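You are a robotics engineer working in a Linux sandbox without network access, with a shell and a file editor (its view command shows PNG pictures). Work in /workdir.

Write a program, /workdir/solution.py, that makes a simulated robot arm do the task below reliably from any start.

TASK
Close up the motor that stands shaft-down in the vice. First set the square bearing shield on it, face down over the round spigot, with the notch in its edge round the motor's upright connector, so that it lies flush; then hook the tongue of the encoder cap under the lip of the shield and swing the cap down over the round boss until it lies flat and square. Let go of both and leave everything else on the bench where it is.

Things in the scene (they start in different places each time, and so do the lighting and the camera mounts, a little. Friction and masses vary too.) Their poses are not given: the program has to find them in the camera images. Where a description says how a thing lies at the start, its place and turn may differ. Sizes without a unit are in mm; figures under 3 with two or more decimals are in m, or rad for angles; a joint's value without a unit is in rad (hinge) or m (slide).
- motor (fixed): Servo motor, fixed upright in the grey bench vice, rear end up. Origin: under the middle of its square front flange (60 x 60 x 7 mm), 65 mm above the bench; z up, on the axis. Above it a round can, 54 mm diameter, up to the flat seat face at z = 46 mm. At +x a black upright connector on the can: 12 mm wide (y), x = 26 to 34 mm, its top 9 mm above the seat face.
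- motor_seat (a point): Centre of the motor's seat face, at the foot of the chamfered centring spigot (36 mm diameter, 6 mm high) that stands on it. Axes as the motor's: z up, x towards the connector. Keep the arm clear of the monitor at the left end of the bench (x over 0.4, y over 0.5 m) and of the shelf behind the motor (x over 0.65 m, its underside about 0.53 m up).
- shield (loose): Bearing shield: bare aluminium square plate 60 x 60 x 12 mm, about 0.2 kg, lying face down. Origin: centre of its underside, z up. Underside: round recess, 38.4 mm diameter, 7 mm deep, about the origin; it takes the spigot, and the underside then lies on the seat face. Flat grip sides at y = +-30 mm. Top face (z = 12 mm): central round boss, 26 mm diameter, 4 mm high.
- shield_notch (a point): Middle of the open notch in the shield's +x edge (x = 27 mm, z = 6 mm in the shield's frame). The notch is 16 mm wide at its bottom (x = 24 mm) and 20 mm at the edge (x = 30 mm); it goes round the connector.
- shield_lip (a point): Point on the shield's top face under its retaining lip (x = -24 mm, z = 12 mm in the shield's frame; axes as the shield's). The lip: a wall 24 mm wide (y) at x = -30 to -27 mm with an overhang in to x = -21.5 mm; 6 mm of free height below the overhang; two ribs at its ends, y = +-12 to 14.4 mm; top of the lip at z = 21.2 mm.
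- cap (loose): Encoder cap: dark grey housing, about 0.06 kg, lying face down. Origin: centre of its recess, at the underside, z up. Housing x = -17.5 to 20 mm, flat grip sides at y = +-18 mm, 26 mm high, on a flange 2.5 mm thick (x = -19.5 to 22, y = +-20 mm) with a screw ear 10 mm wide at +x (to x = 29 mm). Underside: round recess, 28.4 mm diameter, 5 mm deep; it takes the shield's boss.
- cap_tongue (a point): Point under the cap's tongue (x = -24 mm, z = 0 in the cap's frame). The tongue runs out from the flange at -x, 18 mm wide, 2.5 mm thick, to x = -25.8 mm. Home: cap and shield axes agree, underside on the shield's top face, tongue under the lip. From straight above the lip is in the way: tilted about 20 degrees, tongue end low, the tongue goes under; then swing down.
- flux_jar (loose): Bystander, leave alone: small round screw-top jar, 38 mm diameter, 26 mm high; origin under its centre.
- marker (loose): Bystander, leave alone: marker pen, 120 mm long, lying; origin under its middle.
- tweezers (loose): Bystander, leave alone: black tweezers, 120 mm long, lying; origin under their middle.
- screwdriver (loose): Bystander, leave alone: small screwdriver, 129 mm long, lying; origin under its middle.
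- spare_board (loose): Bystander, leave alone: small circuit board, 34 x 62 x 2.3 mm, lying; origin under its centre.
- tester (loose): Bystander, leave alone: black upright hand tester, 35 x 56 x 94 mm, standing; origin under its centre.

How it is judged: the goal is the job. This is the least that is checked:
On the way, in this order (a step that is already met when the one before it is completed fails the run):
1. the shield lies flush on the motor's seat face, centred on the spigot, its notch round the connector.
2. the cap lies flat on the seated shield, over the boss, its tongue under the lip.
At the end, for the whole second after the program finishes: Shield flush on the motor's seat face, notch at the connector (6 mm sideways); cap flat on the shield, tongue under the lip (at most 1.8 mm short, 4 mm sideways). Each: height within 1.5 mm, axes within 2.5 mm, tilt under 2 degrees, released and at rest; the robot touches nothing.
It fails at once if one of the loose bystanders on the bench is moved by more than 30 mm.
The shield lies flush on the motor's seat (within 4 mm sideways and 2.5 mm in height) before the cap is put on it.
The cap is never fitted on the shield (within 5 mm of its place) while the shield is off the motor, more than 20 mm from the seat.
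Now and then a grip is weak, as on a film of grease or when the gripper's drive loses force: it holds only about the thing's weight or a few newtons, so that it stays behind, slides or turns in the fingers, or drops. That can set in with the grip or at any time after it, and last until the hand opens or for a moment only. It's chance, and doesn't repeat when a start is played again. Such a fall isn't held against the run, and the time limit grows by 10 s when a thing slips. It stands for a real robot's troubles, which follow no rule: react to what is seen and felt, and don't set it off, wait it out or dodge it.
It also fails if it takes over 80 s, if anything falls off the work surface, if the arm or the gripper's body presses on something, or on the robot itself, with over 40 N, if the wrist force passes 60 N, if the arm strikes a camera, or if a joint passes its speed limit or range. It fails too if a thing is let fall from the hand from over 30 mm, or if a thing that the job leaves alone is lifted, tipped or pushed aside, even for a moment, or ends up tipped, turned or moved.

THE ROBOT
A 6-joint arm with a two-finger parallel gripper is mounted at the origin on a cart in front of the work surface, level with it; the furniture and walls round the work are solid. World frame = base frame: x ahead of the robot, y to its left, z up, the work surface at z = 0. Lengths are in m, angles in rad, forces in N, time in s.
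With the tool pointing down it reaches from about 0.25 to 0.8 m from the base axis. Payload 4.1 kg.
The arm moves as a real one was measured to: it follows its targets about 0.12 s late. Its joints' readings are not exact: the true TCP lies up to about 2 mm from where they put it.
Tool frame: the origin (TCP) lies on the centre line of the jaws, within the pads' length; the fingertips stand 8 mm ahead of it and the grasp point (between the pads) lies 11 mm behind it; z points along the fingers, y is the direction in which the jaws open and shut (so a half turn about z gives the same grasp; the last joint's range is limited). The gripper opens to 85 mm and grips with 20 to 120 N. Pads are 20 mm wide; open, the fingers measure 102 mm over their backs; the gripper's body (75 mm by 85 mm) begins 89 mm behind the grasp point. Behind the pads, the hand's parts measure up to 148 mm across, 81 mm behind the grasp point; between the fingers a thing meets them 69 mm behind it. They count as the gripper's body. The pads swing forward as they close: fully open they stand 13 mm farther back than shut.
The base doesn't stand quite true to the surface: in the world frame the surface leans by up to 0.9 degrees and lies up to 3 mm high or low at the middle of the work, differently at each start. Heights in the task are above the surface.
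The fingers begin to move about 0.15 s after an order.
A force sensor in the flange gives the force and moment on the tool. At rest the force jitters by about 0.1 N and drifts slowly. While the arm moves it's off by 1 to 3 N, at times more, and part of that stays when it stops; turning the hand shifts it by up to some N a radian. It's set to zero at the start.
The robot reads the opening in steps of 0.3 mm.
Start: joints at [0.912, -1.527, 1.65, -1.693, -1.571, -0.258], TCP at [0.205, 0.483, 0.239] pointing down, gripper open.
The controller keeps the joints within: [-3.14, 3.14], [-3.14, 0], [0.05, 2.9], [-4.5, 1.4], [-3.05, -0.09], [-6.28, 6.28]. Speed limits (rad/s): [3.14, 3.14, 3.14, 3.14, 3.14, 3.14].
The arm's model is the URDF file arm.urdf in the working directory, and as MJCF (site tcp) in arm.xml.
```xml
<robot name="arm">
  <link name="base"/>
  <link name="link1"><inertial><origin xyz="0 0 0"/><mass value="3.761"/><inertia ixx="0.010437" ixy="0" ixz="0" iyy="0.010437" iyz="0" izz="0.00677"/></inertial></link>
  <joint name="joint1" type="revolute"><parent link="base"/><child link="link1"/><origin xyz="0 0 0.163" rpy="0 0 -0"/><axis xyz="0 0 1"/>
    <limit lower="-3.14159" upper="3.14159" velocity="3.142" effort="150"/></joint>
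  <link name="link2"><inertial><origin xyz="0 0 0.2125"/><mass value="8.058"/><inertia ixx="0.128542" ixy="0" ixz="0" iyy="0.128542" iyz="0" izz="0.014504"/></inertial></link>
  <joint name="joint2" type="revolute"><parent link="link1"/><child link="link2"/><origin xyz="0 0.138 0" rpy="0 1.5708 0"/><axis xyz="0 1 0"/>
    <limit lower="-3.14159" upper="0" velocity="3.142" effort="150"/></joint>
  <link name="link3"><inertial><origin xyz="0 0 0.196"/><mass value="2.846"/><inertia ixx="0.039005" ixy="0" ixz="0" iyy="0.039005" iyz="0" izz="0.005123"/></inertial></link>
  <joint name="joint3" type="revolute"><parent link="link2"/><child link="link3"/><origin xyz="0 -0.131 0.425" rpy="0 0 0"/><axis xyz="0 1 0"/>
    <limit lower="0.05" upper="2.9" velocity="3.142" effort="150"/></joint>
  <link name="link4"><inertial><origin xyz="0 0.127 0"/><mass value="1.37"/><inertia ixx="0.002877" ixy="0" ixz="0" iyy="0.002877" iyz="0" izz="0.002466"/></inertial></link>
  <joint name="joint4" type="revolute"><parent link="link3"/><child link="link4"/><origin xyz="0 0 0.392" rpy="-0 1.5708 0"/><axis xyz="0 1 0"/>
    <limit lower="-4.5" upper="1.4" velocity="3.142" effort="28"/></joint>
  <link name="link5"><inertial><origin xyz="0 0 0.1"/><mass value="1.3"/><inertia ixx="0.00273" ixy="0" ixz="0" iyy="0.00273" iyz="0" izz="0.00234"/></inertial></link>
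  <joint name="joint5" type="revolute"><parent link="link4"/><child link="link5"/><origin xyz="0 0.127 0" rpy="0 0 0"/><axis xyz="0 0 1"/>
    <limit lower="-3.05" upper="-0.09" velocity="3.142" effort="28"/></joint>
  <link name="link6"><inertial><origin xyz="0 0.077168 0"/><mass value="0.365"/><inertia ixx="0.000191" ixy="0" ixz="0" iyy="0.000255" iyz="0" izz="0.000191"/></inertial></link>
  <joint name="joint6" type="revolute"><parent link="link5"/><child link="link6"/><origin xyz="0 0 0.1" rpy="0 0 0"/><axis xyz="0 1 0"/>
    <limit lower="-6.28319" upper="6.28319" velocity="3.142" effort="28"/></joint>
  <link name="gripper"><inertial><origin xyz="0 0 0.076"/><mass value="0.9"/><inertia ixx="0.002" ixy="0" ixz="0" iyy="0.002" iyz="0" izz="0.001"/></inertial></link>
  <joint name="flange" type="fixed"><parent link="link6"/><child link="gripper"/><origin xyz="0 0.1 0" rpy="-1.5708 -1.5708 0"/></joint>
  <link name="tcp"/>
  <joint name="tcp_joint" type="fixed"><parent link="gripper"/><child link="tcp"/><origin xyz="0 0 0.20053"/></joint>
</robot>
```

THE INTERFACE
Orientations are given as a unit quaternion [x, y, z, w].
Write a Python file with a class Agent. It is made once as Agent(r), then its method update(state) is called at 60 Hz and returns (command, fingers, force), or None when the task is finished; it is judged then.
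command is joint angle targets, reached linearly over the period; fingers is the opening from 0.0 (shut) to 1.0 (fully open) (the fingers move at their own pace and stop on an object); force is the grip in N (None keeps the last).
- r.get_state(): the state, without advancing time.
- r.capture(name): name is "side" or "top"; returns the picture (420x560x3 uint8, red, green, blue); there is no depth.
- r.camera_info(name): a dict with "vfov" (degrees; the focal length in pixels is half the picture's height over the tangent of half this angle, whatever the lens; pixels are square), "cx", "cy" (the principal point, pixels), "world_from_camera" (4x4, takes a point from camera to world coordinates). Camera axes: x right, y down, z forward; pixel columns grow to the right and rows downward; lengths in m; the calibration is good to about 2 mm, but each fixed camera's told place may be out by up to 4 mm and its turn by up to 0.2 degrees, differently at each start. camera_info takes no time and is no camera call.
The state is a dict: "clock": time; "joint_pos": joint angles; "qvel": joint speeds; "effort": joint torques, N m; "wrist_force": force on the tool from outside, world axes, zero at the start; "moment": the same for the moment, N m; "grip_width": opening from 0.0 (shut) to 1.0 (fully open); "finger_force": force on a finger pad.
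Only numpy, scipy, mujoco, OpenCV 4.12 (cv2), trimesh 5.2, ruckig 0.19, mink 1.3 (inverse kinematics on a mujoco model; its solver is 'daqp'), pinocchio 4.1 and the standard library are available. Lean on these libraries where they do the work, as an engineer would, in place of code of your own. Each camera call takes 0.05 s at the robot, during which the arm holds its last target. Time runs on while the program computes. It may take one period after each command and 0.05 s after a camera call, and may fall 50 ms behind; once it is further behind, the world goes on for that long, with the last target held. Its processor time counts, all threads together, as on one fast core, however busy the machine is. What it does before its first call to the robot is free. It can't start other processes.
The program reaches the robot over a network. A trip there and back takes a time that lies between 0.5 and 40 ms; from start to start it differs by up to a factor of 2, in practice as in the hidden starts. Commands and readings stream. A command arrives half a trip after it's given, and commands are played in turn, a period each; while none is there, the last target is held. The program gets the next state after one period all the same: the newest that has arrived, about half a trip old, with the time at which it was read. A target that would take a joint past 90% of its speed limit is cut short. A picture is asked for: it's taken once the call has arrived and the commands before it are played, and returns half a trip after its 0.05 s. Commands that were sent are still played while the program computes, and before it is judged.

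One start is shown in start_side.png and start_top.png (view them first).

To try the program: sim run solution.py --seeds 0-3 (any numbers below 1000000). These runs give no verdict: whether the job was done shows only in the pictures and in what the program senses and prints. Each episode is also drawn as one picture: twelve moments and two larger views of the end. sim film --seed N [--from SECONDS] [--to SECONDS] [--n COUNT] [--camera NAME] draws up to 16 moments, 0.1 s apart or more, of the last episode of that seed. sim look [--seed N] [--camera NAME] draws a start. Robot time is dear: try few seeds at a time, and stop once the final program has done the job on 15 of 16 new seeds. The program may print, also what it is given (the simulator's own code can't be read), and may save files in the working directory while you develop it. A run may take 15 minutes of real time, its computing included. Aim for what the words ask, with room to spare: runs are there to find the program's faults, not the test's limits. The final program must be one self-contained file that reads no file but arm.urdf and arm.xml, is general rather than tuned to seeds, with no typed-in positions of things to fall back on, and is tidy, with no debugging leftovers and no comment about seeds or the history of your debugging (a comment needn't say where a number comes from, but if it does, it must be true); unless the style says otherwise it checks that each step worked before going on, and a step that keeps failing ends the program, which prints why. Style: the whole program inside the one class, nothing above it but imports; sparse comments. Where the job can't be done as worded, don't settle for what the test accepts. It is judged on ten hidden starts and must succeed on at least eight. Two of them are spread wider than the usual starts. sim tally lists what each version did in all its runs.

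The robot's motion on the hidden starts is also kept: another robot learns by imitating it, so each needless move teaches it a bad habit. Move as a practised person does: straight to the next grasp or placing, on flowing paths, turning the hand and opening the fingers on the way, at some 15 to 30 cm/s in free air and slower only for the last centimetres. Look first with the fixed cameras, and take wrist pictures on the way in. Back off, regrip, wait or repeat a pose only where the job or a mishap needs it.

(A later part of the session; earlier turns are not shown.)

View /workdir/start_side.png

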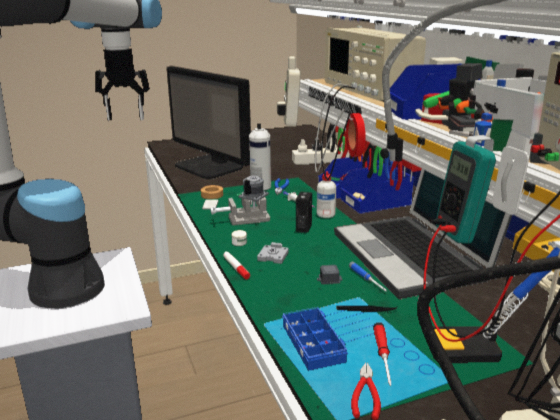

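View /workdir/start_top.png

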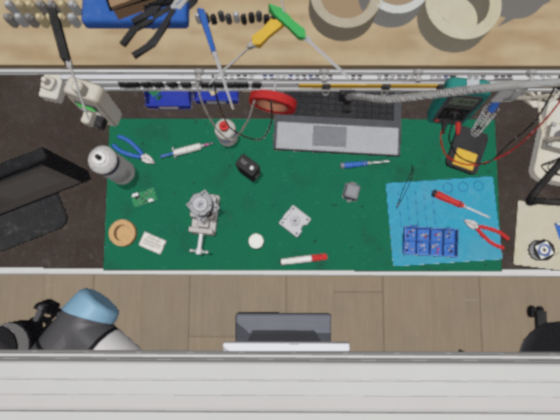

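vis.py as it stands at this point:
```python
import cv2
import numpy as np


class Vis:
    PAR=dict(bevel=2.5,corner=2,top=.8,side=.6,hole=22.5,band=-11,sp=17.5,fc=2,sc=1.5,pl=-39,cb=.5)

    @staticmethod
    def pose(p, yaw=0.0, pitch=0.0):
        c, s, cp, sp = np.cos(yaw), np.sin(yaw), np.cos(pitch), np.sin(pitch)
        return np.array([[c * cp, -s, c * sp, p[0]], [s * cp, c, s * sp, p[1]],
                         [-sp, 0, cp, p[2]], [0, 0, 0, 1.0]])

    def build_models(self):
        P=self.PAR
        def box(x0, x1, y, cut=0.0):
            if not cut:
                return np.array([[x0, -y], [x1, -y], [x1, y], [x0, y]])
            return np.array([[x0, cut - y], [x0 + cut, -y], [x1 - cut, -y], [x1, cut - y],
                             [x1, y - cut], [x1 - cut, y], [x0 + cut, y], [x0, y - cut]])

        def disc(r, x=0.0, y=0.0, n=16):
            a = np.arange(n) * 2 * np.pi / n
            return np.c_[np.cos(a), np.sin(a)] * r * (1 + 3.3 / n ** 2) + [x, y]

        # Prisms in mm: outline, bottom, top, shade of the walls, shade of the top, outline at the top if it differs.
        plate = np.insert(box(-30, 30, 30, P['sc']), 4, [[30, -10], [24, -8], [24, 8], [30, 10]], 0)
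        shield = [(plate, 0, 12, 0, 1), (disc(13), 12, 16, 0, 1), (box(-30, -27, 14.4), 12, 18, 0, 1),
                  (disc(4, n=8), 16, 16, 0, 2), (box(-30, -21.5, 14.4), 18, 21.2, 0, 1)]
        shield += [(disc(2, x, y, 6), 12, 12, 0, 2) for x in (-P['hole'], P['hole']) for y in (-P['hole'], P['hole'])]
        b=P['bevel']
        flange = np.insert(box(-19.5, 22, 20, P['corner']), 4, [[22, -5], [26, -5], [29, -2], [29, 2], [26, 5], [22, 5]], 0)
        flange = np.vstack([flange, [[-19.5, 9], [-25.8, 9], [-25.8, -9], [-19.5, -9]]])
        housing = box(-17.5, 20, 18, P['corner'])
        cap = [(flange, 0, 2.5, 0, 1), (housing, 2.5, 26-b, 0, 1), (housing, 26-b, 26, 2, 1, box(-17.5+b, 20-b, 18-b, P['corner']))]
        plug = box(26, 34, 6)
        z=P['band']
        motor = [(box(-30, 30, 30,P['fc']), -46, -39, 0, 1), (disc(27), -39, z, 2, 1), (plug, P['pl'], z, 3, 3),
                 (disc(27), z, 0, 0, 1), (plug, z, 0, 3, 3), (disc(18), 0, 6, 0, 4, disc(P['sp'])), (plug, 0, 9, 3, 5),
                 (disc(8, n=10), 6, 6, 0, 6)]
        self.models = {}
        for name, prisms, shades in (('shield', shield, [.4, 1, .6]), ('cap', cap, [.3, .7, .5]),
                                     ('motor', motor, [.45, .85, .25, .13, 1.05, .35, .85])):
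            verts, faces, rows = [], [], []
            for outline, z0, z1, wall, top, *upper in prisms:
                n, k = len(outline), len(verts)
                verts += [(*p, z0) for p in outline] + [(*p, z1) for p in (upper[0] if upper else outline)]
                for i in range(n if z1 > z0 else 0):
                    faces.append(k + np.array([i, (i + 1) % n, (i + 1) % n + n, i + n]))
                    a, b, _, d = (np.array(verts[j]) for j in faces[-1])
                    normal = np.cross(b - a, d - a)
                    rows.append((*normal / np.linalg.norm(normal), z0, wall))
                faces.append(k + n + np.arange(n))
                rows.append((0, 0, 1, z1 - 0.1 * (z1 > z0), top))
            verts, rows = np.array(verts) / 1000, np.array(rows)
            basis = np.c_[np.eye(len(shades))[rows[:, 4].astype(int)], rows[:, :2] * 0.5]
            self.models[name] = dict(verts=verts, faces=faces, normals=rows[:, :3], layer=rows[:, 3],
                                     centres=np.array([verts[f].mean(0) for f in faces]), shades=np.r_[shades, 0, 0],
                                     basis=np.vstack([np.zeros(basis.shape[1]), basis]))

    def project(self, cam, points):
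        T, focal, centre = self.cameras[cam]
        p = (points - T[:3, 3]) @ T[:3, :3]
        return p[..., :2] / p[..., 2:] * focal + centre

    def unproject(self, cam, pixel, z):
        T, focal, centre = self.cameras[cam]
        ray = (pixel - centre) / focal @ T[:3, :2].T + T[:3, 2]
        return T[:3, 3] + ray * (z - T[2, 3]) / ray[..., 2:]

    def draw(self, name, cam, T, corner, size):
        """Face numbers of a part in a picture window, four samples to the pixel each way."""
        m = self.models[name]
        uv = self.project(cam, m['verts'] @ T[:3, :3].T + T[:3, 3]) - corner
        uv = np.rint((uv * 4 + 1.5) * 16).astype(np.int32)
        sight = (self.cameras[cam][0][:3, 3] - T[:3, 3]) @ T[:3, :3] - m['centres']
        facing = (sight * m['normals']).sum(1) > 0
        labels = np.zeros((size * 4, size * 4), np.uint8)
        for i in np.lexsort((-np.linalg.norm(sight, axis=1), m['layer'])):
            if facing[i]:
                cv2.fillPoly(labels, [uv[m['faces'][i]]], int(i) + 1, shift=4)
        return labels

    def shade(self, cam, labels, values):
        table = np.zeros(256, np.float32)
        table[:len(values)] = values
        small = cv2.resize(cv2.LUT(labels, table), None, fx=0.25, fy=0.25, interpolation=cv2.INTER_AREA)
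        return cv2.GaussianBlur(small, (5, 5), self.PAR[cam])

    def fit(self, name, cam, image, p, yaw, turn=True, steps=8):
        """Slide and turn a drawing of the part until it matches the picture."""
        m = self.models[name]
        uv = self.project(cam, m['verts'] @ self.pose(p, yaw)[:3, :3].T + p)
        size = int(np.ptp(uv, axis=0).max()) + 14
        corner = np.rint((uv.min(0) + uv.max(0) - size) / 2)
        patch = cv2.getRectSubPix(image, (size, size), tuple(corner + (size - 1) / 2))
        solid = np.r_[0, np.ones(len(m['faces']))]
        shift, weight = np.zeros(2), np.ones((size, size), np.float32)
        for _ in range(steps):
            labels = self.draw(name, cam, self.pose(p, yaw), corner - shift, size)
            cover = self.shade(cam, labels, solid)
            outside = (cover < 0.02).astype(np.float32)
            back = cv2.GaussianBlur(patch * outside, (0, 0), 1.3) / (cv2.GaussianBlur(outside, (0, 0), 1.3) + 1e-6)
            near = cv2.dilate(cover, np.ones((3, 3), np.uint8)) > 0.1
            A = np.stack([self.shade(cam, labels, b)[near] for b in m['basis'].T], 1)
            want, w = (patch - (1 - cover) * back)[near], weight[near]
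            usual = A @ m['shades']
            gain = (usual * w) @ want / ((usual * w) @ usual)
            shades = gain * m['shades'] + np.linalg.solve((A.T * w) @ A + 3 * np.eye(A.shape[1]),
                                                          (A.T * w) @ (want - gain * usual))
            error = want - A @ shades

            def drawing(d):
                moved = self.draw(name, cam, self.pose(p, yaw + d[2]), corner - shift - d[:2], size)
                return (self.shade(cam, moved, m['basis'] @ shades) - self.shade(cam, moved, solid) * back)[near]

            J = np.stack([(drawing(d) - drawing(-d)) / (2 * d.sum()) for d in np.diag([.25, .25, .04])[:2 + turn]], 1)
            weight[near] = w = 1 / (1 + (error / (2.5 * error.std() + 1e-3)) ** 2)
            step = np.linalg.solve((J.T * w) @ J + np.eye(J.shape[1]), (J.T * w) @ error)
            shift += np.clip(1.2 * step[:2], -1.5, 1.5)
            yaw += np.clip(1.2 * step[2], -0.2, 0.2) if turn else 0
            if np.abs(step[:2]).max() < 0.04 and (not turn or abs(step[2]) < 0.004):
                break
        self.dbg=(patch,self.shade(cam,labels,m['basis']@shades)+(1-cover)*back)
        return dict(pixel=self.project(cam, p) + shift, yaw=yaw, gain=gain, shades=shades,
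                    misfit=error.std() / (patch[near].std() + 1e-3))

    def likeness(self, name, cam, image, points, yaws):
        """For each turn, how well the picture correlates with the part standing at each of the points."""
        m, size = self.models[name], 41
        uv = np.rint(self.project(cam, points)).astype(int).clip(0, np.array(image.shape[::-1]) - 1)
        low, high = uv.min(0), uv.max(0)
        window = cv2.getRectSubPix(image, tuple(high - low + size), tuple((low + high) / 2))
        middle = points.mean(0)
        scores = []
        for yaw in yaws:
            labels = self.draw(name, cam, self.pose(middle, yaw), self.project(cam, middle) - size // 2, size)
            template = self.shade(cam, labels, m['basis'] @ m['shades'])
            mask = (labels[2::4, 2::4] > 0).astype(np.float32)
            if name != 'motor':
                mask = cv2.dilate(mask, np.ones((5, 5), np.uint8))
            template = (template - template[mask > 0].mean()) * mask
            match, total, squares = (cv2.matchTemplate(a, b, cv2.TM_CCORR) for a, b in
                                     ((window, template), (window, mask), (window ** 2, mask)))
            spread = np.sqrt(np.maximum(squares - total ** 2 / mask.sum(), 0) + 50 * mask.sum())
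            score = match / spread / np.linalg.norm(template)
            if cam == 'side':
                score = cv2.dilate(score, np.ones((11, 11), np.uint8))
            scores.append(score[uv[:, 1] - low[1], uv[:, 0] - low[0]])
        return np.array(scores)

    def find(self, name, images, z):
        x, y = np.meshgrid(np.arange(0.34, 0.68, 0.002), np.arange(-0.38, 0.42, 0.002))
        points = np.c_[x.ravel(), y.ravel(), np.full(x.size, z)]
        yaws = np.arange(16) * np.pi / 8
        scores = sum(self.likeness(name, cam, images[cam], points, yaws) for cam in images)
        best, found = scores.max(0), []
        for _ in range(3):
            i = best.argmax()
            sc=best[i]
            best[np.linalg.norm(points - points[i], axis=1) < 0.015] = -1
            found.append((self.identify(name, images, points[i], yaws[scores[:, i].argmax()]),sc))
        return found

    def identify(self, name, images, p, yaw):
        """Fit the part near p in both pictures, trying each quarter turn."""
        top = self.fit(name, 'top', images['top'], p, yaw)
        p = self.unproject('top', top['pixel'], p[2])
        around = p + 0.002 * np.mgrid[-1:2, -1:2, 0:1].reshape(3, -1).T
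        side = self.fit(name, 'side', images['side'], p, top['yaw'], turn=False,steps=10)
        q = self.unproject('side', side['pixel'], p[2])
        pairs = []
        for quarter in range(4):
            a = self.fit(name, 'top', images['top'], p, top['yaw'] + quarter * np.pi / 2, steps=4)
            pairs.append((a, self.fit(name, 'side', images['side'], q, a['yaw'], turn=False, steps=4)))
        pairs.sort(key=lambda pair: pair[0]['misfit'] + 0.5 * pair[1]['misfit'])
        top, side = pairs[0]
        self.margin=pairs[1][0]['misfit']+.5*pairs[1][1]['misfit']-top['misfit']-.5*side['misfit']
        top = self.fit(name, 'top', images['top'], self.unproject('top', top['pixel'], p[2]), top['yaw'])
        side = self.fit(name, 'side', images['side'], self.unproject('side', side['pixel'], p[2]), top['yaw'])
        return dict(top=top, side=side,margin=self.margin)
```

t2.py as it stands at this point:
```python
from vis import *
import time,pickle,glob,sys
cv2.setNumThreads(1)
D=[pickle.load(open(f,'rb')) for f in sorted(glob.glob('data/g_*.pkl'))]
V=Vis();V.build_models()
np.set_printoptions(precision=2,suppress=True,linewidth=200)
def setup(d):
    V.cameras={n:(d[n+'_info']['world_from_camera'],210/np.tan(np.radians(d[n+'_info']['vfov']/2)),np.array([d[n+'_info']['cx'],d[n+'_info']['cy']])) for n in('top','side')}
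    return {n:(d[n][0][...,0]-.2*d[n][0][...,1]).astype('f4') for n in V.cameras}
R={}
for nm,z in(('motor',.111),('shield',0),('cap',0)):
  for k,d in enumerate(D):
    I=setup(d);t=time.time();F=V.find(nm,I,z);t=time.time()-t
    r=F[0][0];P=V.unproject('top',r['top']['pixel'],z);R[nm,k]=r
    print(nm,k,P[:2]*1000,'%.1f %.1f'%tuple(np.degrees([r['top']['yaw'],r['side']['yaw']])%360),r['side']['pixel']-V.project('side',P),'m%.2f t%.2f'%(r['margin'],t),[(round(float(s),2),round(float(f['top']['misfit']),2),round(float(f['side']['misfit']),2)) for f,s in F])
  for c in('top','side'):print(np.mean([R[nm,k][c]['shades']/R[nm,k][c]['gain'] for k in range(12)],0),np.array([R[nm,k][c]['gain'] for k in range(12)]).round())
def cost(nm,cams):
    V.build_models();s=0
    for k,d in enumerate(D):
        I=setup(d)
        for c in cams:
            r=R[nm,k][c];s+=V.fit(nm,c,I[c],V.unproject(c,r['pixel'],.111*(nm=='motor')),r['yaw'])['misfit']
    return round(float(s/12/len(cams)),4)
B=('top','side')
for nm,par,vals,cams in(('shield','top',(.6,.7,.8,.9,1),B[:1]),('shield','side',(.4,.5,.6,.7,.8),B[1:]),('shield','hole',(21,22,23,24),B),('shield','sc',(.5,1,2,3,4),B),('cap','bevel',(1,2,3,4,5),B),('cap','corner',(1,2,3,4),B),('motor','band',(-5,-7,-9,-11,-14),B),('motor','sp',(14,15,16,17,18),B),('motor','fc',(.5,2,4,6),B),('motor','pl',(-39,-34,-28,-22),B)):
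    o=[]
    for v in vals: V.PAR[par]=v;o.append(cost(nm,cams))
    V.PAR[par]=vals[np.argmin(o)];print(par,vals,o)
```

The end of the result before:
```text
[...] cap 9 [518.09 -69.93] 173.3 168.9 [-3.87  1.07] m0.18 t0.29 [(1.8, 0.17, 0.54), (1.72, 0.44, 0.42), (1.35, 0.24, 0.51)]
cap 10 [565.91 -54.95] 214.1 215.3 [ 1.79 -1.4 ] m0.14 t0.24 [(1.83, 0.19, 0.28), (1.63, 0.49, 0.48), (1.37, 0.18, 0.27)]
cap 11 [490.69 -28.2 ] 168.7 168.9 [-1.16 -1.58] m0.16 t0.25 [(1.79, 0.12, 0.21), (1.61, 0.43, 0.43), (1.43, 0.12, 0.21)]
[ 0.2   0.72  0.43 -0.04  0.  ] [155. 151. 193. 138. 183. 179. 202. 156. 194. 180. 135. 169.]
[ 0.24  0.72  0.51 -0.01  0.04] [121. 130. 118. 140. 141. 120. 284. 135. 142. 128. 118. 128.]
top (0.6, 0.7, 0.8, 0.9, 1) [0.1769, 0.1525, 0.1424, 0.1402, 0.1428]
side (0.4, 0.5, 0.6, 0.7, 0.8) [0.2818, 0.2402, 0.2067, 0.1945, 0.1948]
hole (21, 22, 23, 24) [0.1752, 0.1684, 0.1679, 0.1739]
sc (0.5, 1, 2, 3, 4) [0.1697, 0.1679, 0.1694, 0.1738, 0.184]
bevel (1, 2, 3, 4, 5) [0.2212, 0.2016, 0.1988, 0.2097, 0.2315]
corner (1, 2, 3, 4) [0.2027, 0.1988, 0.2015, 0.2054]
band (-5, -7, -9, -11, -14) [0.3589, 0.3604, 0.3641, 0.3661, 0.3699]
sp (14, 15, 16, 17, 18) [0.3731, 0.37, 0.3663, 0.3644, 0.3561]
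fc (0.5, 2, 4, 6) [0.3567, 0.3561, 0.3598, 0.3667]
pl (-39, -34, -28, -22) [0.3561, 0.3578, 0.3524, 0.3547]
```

```bash
cd /workdir; python - <<'E'
s=open('vis.py').read()
s=s.replace("bevel=2.5,corner=2,top=.8,side=.6,hole=22.5,band=-11,sp=17.5,fc=2,sc=1.5,pl=-39","bevel=2.7,corner=2,top=.88,side=.74,hole=22.5,band=-7,sp=18,fc=1.5,sc=1,pl=-39")
s=s.replace("+ 3 * np.eye(A.shape[1])","+ 8 * np.eye(A.shape[1])").replace("[.3, .7, .5]","[.24, .72, .48]").replace("[.4, 1, .6]","[.44, 1, .5]")
s=s.replace("def likeness(self, name, cam, image, points, yaws):","def likeness(self, name, cam, picture, points, yaws):")
s=s.replace("""        m, size = self.models[name], 41
""","""        m, size, image = self.models[name], 41, picture['grey']
""")
s=s.replace("""        window = cv2.getRectSubPix(image, tuple(high - low + size), tuple((low + high) / 2))
""","""        window, mat = (cv2.getRectSubPix(a, tuple(high - low + size), tuple((low + high) / 2))
                       for a in (image, picture['mat']))
""")
s=s.replace("""            if name != 'motor':
""","""            on_mat = cv2.matchTemplate(mat, mask, cv2.TM_CCORR) / mask.sum()
            if name != 'motor':
""").replace("score = match / spread / np.linalg.norm(template)","score = match / spread / np.linalg.norm(template) - on_mat")
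s=s.replace("images['top'], p, yaw)","images['top']['grey'], p, yaw)").replace("images['side'], p,","images['side']['grey'], p,").replace("images['top'], self","images['top']['grey'], self").replace("images['side'], self","images['side']['grey'], self")
s=s.replace("images['top'], p, top","images['top'][ch], p, top").replace("images['side'], q","images['side'][ch], q").replace("        pairs = []\n","        pairs = []\n        ch = 'green' if name == 'motor' else 'grey'\n")
open('vis.py','w').write(s)
s=open('t2.py').read()
s=s.replace("return {n:(d[n][0][...,0]-.2*d[n][0][...,1]).astype('f4') for n in V.cameras}","""o={}
    for n in V.cameras:
        r,g,b=cv2.split(d[n][0].astype('f4'));o[n]=dict(grey=r-.2*g,green=g,mat=((g>1.5*r+5)&(g>b)).astype('f4'))
    return o""")
s=s[:s.index('def cost')]
open('t2.py','w').write(s)
E
python t2.py
```

```text
motor 0 [523.83 277.14] 214.5 215.2 [-1.73 -0.62] m0.12 t0.39 [(1.28, 0.35, 0.33), (1.13, 0.3, 0.63), (1.07, 0.29, 0.57)]
motor 1 [551.65 284.69] 222.5 225.4 [2.43 1.46] m0.08 t0.37 [(1.42, 0.34, 0.38), (1.17, 0.48, 0.49), (1.11, 0.27, 0.44)]
motor 2 [433.78 236.4 ] 201.3 208.0 [-0.07  1.94] m0.10 t0.35 [(1.28, 0.34, 0.41), (1.06, 0.34, 0.41), (1.04, 0.27, 0.55)]
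motor 3 [497.5  218.24] 181.8 181.0 [-2.14 -1.24] m0.04 t0.37 [(1.37, 0.44, 0.39), (1.17, 0.3, 0.54), (1.08, 0.29, 0.57)]
motor 4 [567.84 210.78] 186.0 183.7 [-0.83 -1.51] m0.27 t0.37 [(1.43, 0.3, 0.35), (1.21, 0.49, 0.53), (1.05, 0.51, 0.58)]
motor 5 [533.66 197.77] 184.0 186.4 [ 0.71 -0.39] m0.24 t0.35 [(1.39, 0.34, 0.44), (1.08, 0.34, 0.44), (1.07, 0.49, 0.56)]
motor 6 [476.04 193.16] 200.7 198.9 [ 0.38 -1.76] m0.17 t0.39 [(1.41, 0.36, 0.31), (1.17, 0.49, 0.59), (1.09, 0.29, 0.47)]
motor 7 [521.96 293.05] 215.4 216.1 [-1.83 -1.2 ] m0.12 t0.37 [(1.21, 0.3, 0.35), (1.16, 0.52, 0.59), (1.12, 0.27, 0.51)]
motor 8 [553.16 294.77] 217.6 216.1 [1.37 1.47] m0.14 t0.34 [(1.36, 0.32, 0.32), (1.09, 0.27, 0.48), (1.08, 0.31, 0.33)]
motor 9 [492.72 259.75] 237.4 239.6 [-3.99  0.73] m0.06 t0.36 [(1.34, 0.39, 0.37), (1.14, 0.26, 0.63), (1.08, 0.38, 0.36)]
motor 10 [459.46 152.91] 179.0 182.6 [ 1.06 -0.24] m0.10 t0.36 [(1.42, 0.41, 0.32), (1.01, 0.28, 0.62), (0.98, 0.27, 0.45)]
motor 11 [552.54 172.49] 79.0 72.6 [-1.12 -1.69] m0.03 t0.39 [(1.21, 0.47, 0.5), (1.17, 0.3, 0.69), (1.13, 0.32, 0.55)]
[0.48 0.86 0.27 0.16 1.01 0.42 0.87 0.02 0.02] [154. 137. 165. 141. 166. 166. 152. 145. 171. 158. 133. 145.]
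[ 0.45  0.79  0.26  0.14  1.08  0.35  0.84  0.01 -0.  ] [137. 153. 136. 155. 159. 137. 140. 150. 163. 148. 142. 143.]
shield 0 [466.24 -35.66] 237.9 238.2 [-1.78  0.16] m0.24 t0.26 [(1.68, 0.15, 0.18), (1.31, 0.22, 0.24), (1.25, 0.21, 0.43)]
shield 1 [469.28 -76.19] 182.3 181.0 [3.42 1.59] m0.23 t0.25 [(1.83, 0.15, 0.2), (1.31, 0.2, 0.26), (1.3, 0.18, 0.27)]
shield 2 [ 529.17 -160.94] 203.0 203.3 [-0.07  1.66] m0.23 t0.25 [(1.83, 0.13, 0.19), (1.32, 0.21, 0.24), (1.28, 0.17, 0.36)]
shield 3 [ 529.67 -151.97] 195.8 195.9 [-1.72 -0.04] m0.22 t0.27 [(1.75, 0.13, 0.2), (1.32, 0.24, 0.34), (1.25, 0.19, 0.38)]
shield 4 [491.66 -10.13] 193.8 194.0 [-0.5  -0.26] m0.22 t0.26 [(1.77, 0.13, 0.18), (1.33, 0.2, 0.23), (1.31, 0.2, 0.36)]
shield 5 [524.43 -22.36] 185.5 185.7 [ 1.36 -0.45] m0.21 t0.26 [(1.81, 0.14, 0.2), (1.39, 0.22, 0.28), (1.33, 0.19, 0.34)]
shield 6 [526.66 -49.73] 164.6 163.9 [ 0.11 -1.87] m0.19 t0.26 [(1.79, 0.14, 0.16), (1.3, 0.19, 0.35), (1.25, 0.45, 0.39)]
shield 7 [463.64 -80.75] 184.3 183.8 [-2.27  0.4 ] m0.19 t0.26 [(1.84, 0.15, 0.2), (1.27, 0.22, 0.31), (1.25, 0.19, 0.38)]
shield 8 [529.12 -13.4 ] 169.1 167.8 [1.63 1.36] m0.17 t0.25 [(1.65, 0.15, 0.18), (1.33, 0.19, 0.23), (1.32, 0.19, 0.35)]
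shield 9 [ 515.46 -149.76] 168.2 167.5 [-3.92  0.79] m0.22 t0.27 [(1.63, 0.13, 0.21), (1.27, 0.2, 0.38), (1.27, 0.2, 0.24)]
shield 10 [ 482.11 -164.22] 219.0 219.9 [ 2.31 -1.26] m0.18 t0.29 [(1.67, 0.19, 0.25), (1.41, 0.2, 0.31), (1.33, 0.2, 0.36)]
shield 11 [ 560.89 -139.58] 203.9 203.0 [-1.1 -0.8] m0.23 t0.27 [(1.82, 0.11, 0.21), (1.33, 0.21, 0.35), (1.27, 0.22, 0.39)]
[ 0.52  1.    0.49  0.01 -0.03] [157. 153. 166. 140. 178. 175. 160. 157. 183. 167. 139. 160.]
[ 0.44  1.    0.43 -0.03  0.04] [154. 160. 148. 169. 177. 150. 155. 170. 176. 163. 142. 147.]
cap 0 [ 482.09 -171.04] 234.9 236.4 [-1.9   0.46] m0.17 t0.27 [(1.66, 0.1, 0.2), (1.27, 0.48, 0.43), (1.1, 0.33, 0.45)]
cap 1 [ 560.31 -197.06] 171.6 171.1 [3.83 1.97] m0.16 t0.29 [(1.64, 0.17, 0.21), (1.2, 0.46, 0.42), (1.12, 0.34, 0.32)]
cap 2 [472.93 -20.43] 193.7 193.8 [0.4  1.69] m0.17 t0.24 [(1.78, 0.09, 0.18), (1.37, 0.48, 0.44), (1.12, 0.24, 0.64)]
cap 3 [565.34 -23.73] 242.6 242.3 [-1.93 -0.82] m0.11 t0.25 [(1.8, 0.22, 0.23), (1.37, 0.47, 0.39), (1.19, 0.5, 0.67)]
cap 4 [ 567.33 -169.24] 189.9 190.3 [0.16 0.42] m0.12 t0.25 [(1.68, 0.1, 0.14), (1.2, 0.48, 0.44), (1.11, 0.4, 0.73)]
cap 5 [ 540.81 -132.57] 229.1 230.1 [ 1.75 -0.63] m0.18 t0.25 [(1.75, 0.1, 0.16), (1.28, 0.48, 0.42), (1.14, 0.32, 0.52)]
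cap 6 [ 504.21 -226.48] 150.5 149.7 [-0.42 -2.44] m0.19 t0.26 [(1.61, 0.12, 0.2), (1.32, 0.49, 0.42), (1.24, 0.22, 0.46)]
cap 7 [ 516.28 -174.96] 240.6 240.8 [-2.28  0.5 ] m0.16 t0.26 [(1.67, 0.12, 0.18), (1.27, 0.5, 0.48), (1.1, 0.35, 0.53)]
cap 8 [ 439.75 -191.21] 176.4 176.7 [1.75 0.85] m0.19 t0.25 [(1.71, 0.1, 0.19), (1.24, 0.47, 0.44), (1.1, 0.34, 0.44)]
cap 9 [518.16 -69.95] 173.9 169.4 [-3.87  1.1 ] m0.17 t0.27 [(1.75, 0.15, 0.51), (1.35, 0.46, 0.39), (1.1, 0.28, 0.25)]
cap 10 [565.96 -54.91] 214.3 214.8 [ 1.8  -1.41] m0.14 t0.24 [(1.75, 0.18, 0.24), (1.29, 0.5, 0.45), (1.1, 0.22, 0.39)]
cap 11 [490.6  -28.31] 168.6 168.8 [-1.1  -1.62] m0.18 t0.25 [(1.69, 0.12, 0.21), (1.28, 0.45, 0.4), (1.15, 0.11, 0.2)]
[ 0.19  0.73  0.47 -0.01  0.  ] [153. 152. 193. 138. 182. 178. 159. 155. 192. 180. 133. 168.]
[ 0.23  0.71  0.49 -0.02  0.04] [127. 136. 125. 147. 149. 126. 125. 141. 146. 135. 124. 131.]
```

```bash
cd /workdir; cat > exp1.py <<'E'
import sys,pickle,time
import cv2, mujoco, numpy as np
from ruckig import Ruckig, InputParameter, Trajectory
from scipy.interpolate import BPoly
from scipy.spatial.transform import Rotation
E
sed -n '/^class Vis/,$p' vis.py | sed 's/class Vis/class Agent/' >> exp1.py; cat >> exp1.py <<'E'

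    DT=1/60
    def __init__(self,r):
        cv2.setNumThreads(1)
        self.r=r; self.build_models()
        self.arm=mujoco.MjModel.from_xml_path('arm.xml'); self.data=mujoco.MjData(self.arm)
        self.cameras={}
        for n in('top','side'):
            i=r.camera_info(n); self.cameras[n]=(np.array(i['world_from_camera']),210/np.tan(np.radians(i['vfov']/2)),np.array([i['cx'],i['cy']]))
        self.q=np.array(r.get_state()['joint_pos']); self.goal=self.fk(self.q); self.opening=.085; self.grip=60
        self.log=[];self.pics=[];self.tag='';self.job=self.run()
    def fk(self,q):
        self.data.qpos[:]=q; mujoco.mj_kinematics(self.arm,self.data)
        T=np.eye(4);T[:3,:3]=self.data.site_xmat[0].reshape(3,3);T[:3,3]=self.data.site_xpos[0];return T
    def ik(self,T):
        q=self.q.copy();J=np.zeros((6,6))
        for _ in range(3):
            C=self.fk(q);mujoco.mj_comPos(self.arm,self.data);mujoco.mj_jacSite(self.arm,self.data,J[:3],J[3:],0)
            q+=np.linalg.solve(J,np.r_[T[:3,3]-C[:3,3],Rotation.from_matrix(T[:3,:3]@C[:3,:3].T).as_rotvec()])
        return q
    def update(self,s):
        self.s=s;self.tcp=self.fk(s['joint_pos']);self.F=np.array(s['wrist_force'])
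        try: next(self.job)
        except StopIteration:
            pickle.dump(dict(log=self.log,pics=self.pics,cams=self.cameras,found=self.found),open('/workdir/data/e_%d.pkl'%time.time_ns(),'wb'));return None
        self.q=self.ik(self.goal)
        self.log.append(dict(s,tcp=self.tcp,goal=self.goal.copy(),tag=self.tag,opening=self.opening))
        return self.q,self.opening/.085,self.grip
    def shot(self,n):
        im=self.r.capture(n);self.pics.append((n,self.tag,im,self.tcp))
        r,g,b=cv2.split(im.astype('f4'));return dict(grey=r-.2*g,green=g,mat=((g>1.5*r+5)&(g>b)).astype('f4'))
    def move(self,pts,R,v=.28,vend=0):
        c=BPoly(np.array([self.goal[:3,3],*pts])[:,None],[0,1]);u=np.linspace(0,1,200);L=np.r_[0,np.cumsum(np.linalg.norm(np.diff(c(u),axis=0),axis=1))]
        i=InputParameter(1);i.current_position=[0];i.target_position=[L[-1]];i.target_velocity=[vend];i.max_velocity=[v];i.max_acceleration=[.6];i.max_jerk=[4]
        tr=Trajectory(1);Ruckig(1).calculate(i,tr);R0=self.goal[:3,:3].copy();w=Rotation.from_matrix(R@R0.T).as_rotvec()
        n=int(tr.duration/self.DT)+1
        for k in range(1,n+1):
            s=tr.at_time(tr.duration*k/n)[0][0];a=min(1,k/n/.8);a=a*a*(3-2*a)
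            self.goal[:3,3]=c(np.interp(s,L,u));self.goal[:3,:3]=Rotation.from_rotvec(w*a).as_matrix()@R0
            yield
    def wait(self,t):
        for _ in range(int(t*60)):yield
    def touch(self,v,f):
        F0=self.F.copy()
        for _ in range(400):
            self.goal[2,3]-=v*self.DT;yield
            if self.F[2]-F0[2]>f:break
    def run(self):
        I={n:self.shot(n) for n in('top','side')};P={};Y={};self.found={}
        for nm,z in(('motor',.111),('shield',0),('cap',0)):
            f=max(self.find(nm,I,z),key=lambda f:f[1]-f[0]['side']['misfit']-.5*f[0]['top']['misfit'])[0];self.found[nm]=f
            P[nm]=self.unproject('top',f['top']['pixel'],z);Y[nm]=f['top']['yaw'];print(nm,P[nm],np.degrees(Y[nm]))
        flip=np.diag([1,-1,-1.])
        if (self.pose([0,0,0],Y['shield'])[:3,1]*-1)@self.goal[:3,1]<0: flip=np.diag([-1,1,-1.])
        R=lambda y:self.pose([0,0,0],y)[:3,:3]@flip
        up=np.array([0,0,1.]);p=P['shield']
        self.tag='go';yield from self.move([p+.25*up,p+.2*up,p+.012*up],R(Y['shield']))
        self.opening=.078
        yield from self.wait(.5)
        self.tag='touch';yield from self.touch(.01,3);yield from self.wait(.6)
        self.tag='up';yield from self.move([self.goal[:3,3]+.009*up],R(Y['shield']));yield from self.wait(.4)
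        self.shot('side')
        self.tag='close'
        for _ in range(60):
            self.opening-=.025/60;yield
        self.opening=0
        yield from self.wait(.6);self.shot('side');g=self.goal[:3,3].copy()
        m=P['motor']+up*(g[2]+.02)
        self.tag='carry';yield from self.move([g+.15*up,g+.19*up,m+.08*up,m],R(Y['motor']));yield from self.wait(.5)
        self.shot('side');self.shot('top')
        self.tag='seat';yield from self.touch(.01,3);yield from self.wait(.6);self.shot('side')
        self.tag='press'
        for _ in range(120):
            self.goal[2,3]-=.0005*self.DT*(15-self.F[2]);yield
        yield from self.wait(.3)
E
sim run exp1.py --seeds 0-1
```

```text
seed 0: ran (18.37 s, 0.91 s of it while the program computed)
  peaks (forces smoothed over 0.04 s; joint_speed as a share of its limit): {'wrist_N': 41.18, 'joint_speed': 0.28}
  printed:
    motor [0.52390583 0.27705897 0.111     ] 214.74025676695774
    shield [ 0.46627057 -0.03563465  0.        ] 237.62785613343863
    cap [ 0.48203972 -0.17109978  0.        ] 234.3972322838172
seed 1: ran (18.37 s, 0.9 s of it while the program computed)
  peaks (forces smoothed over 0.04 s; joint_speed as a share of its limit): {'wrist_N': 46.33, 'joint_speed': 0.25}
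  printed:
    motor [0.55175434 0.28467398 0.111     ] 221.93869953624431
    shield [ 0.46924351 -0.07625879  0.        ] 182.01906163836605
    cap [ 0.56017353 -0.19706035  0.        ] 172.57700275743258
seed 0 drawn, picture: /workdir/pics/film_14_0.png
seed 1 drawn, picture: /workdir/pics/film_14_1.png
2 run
```

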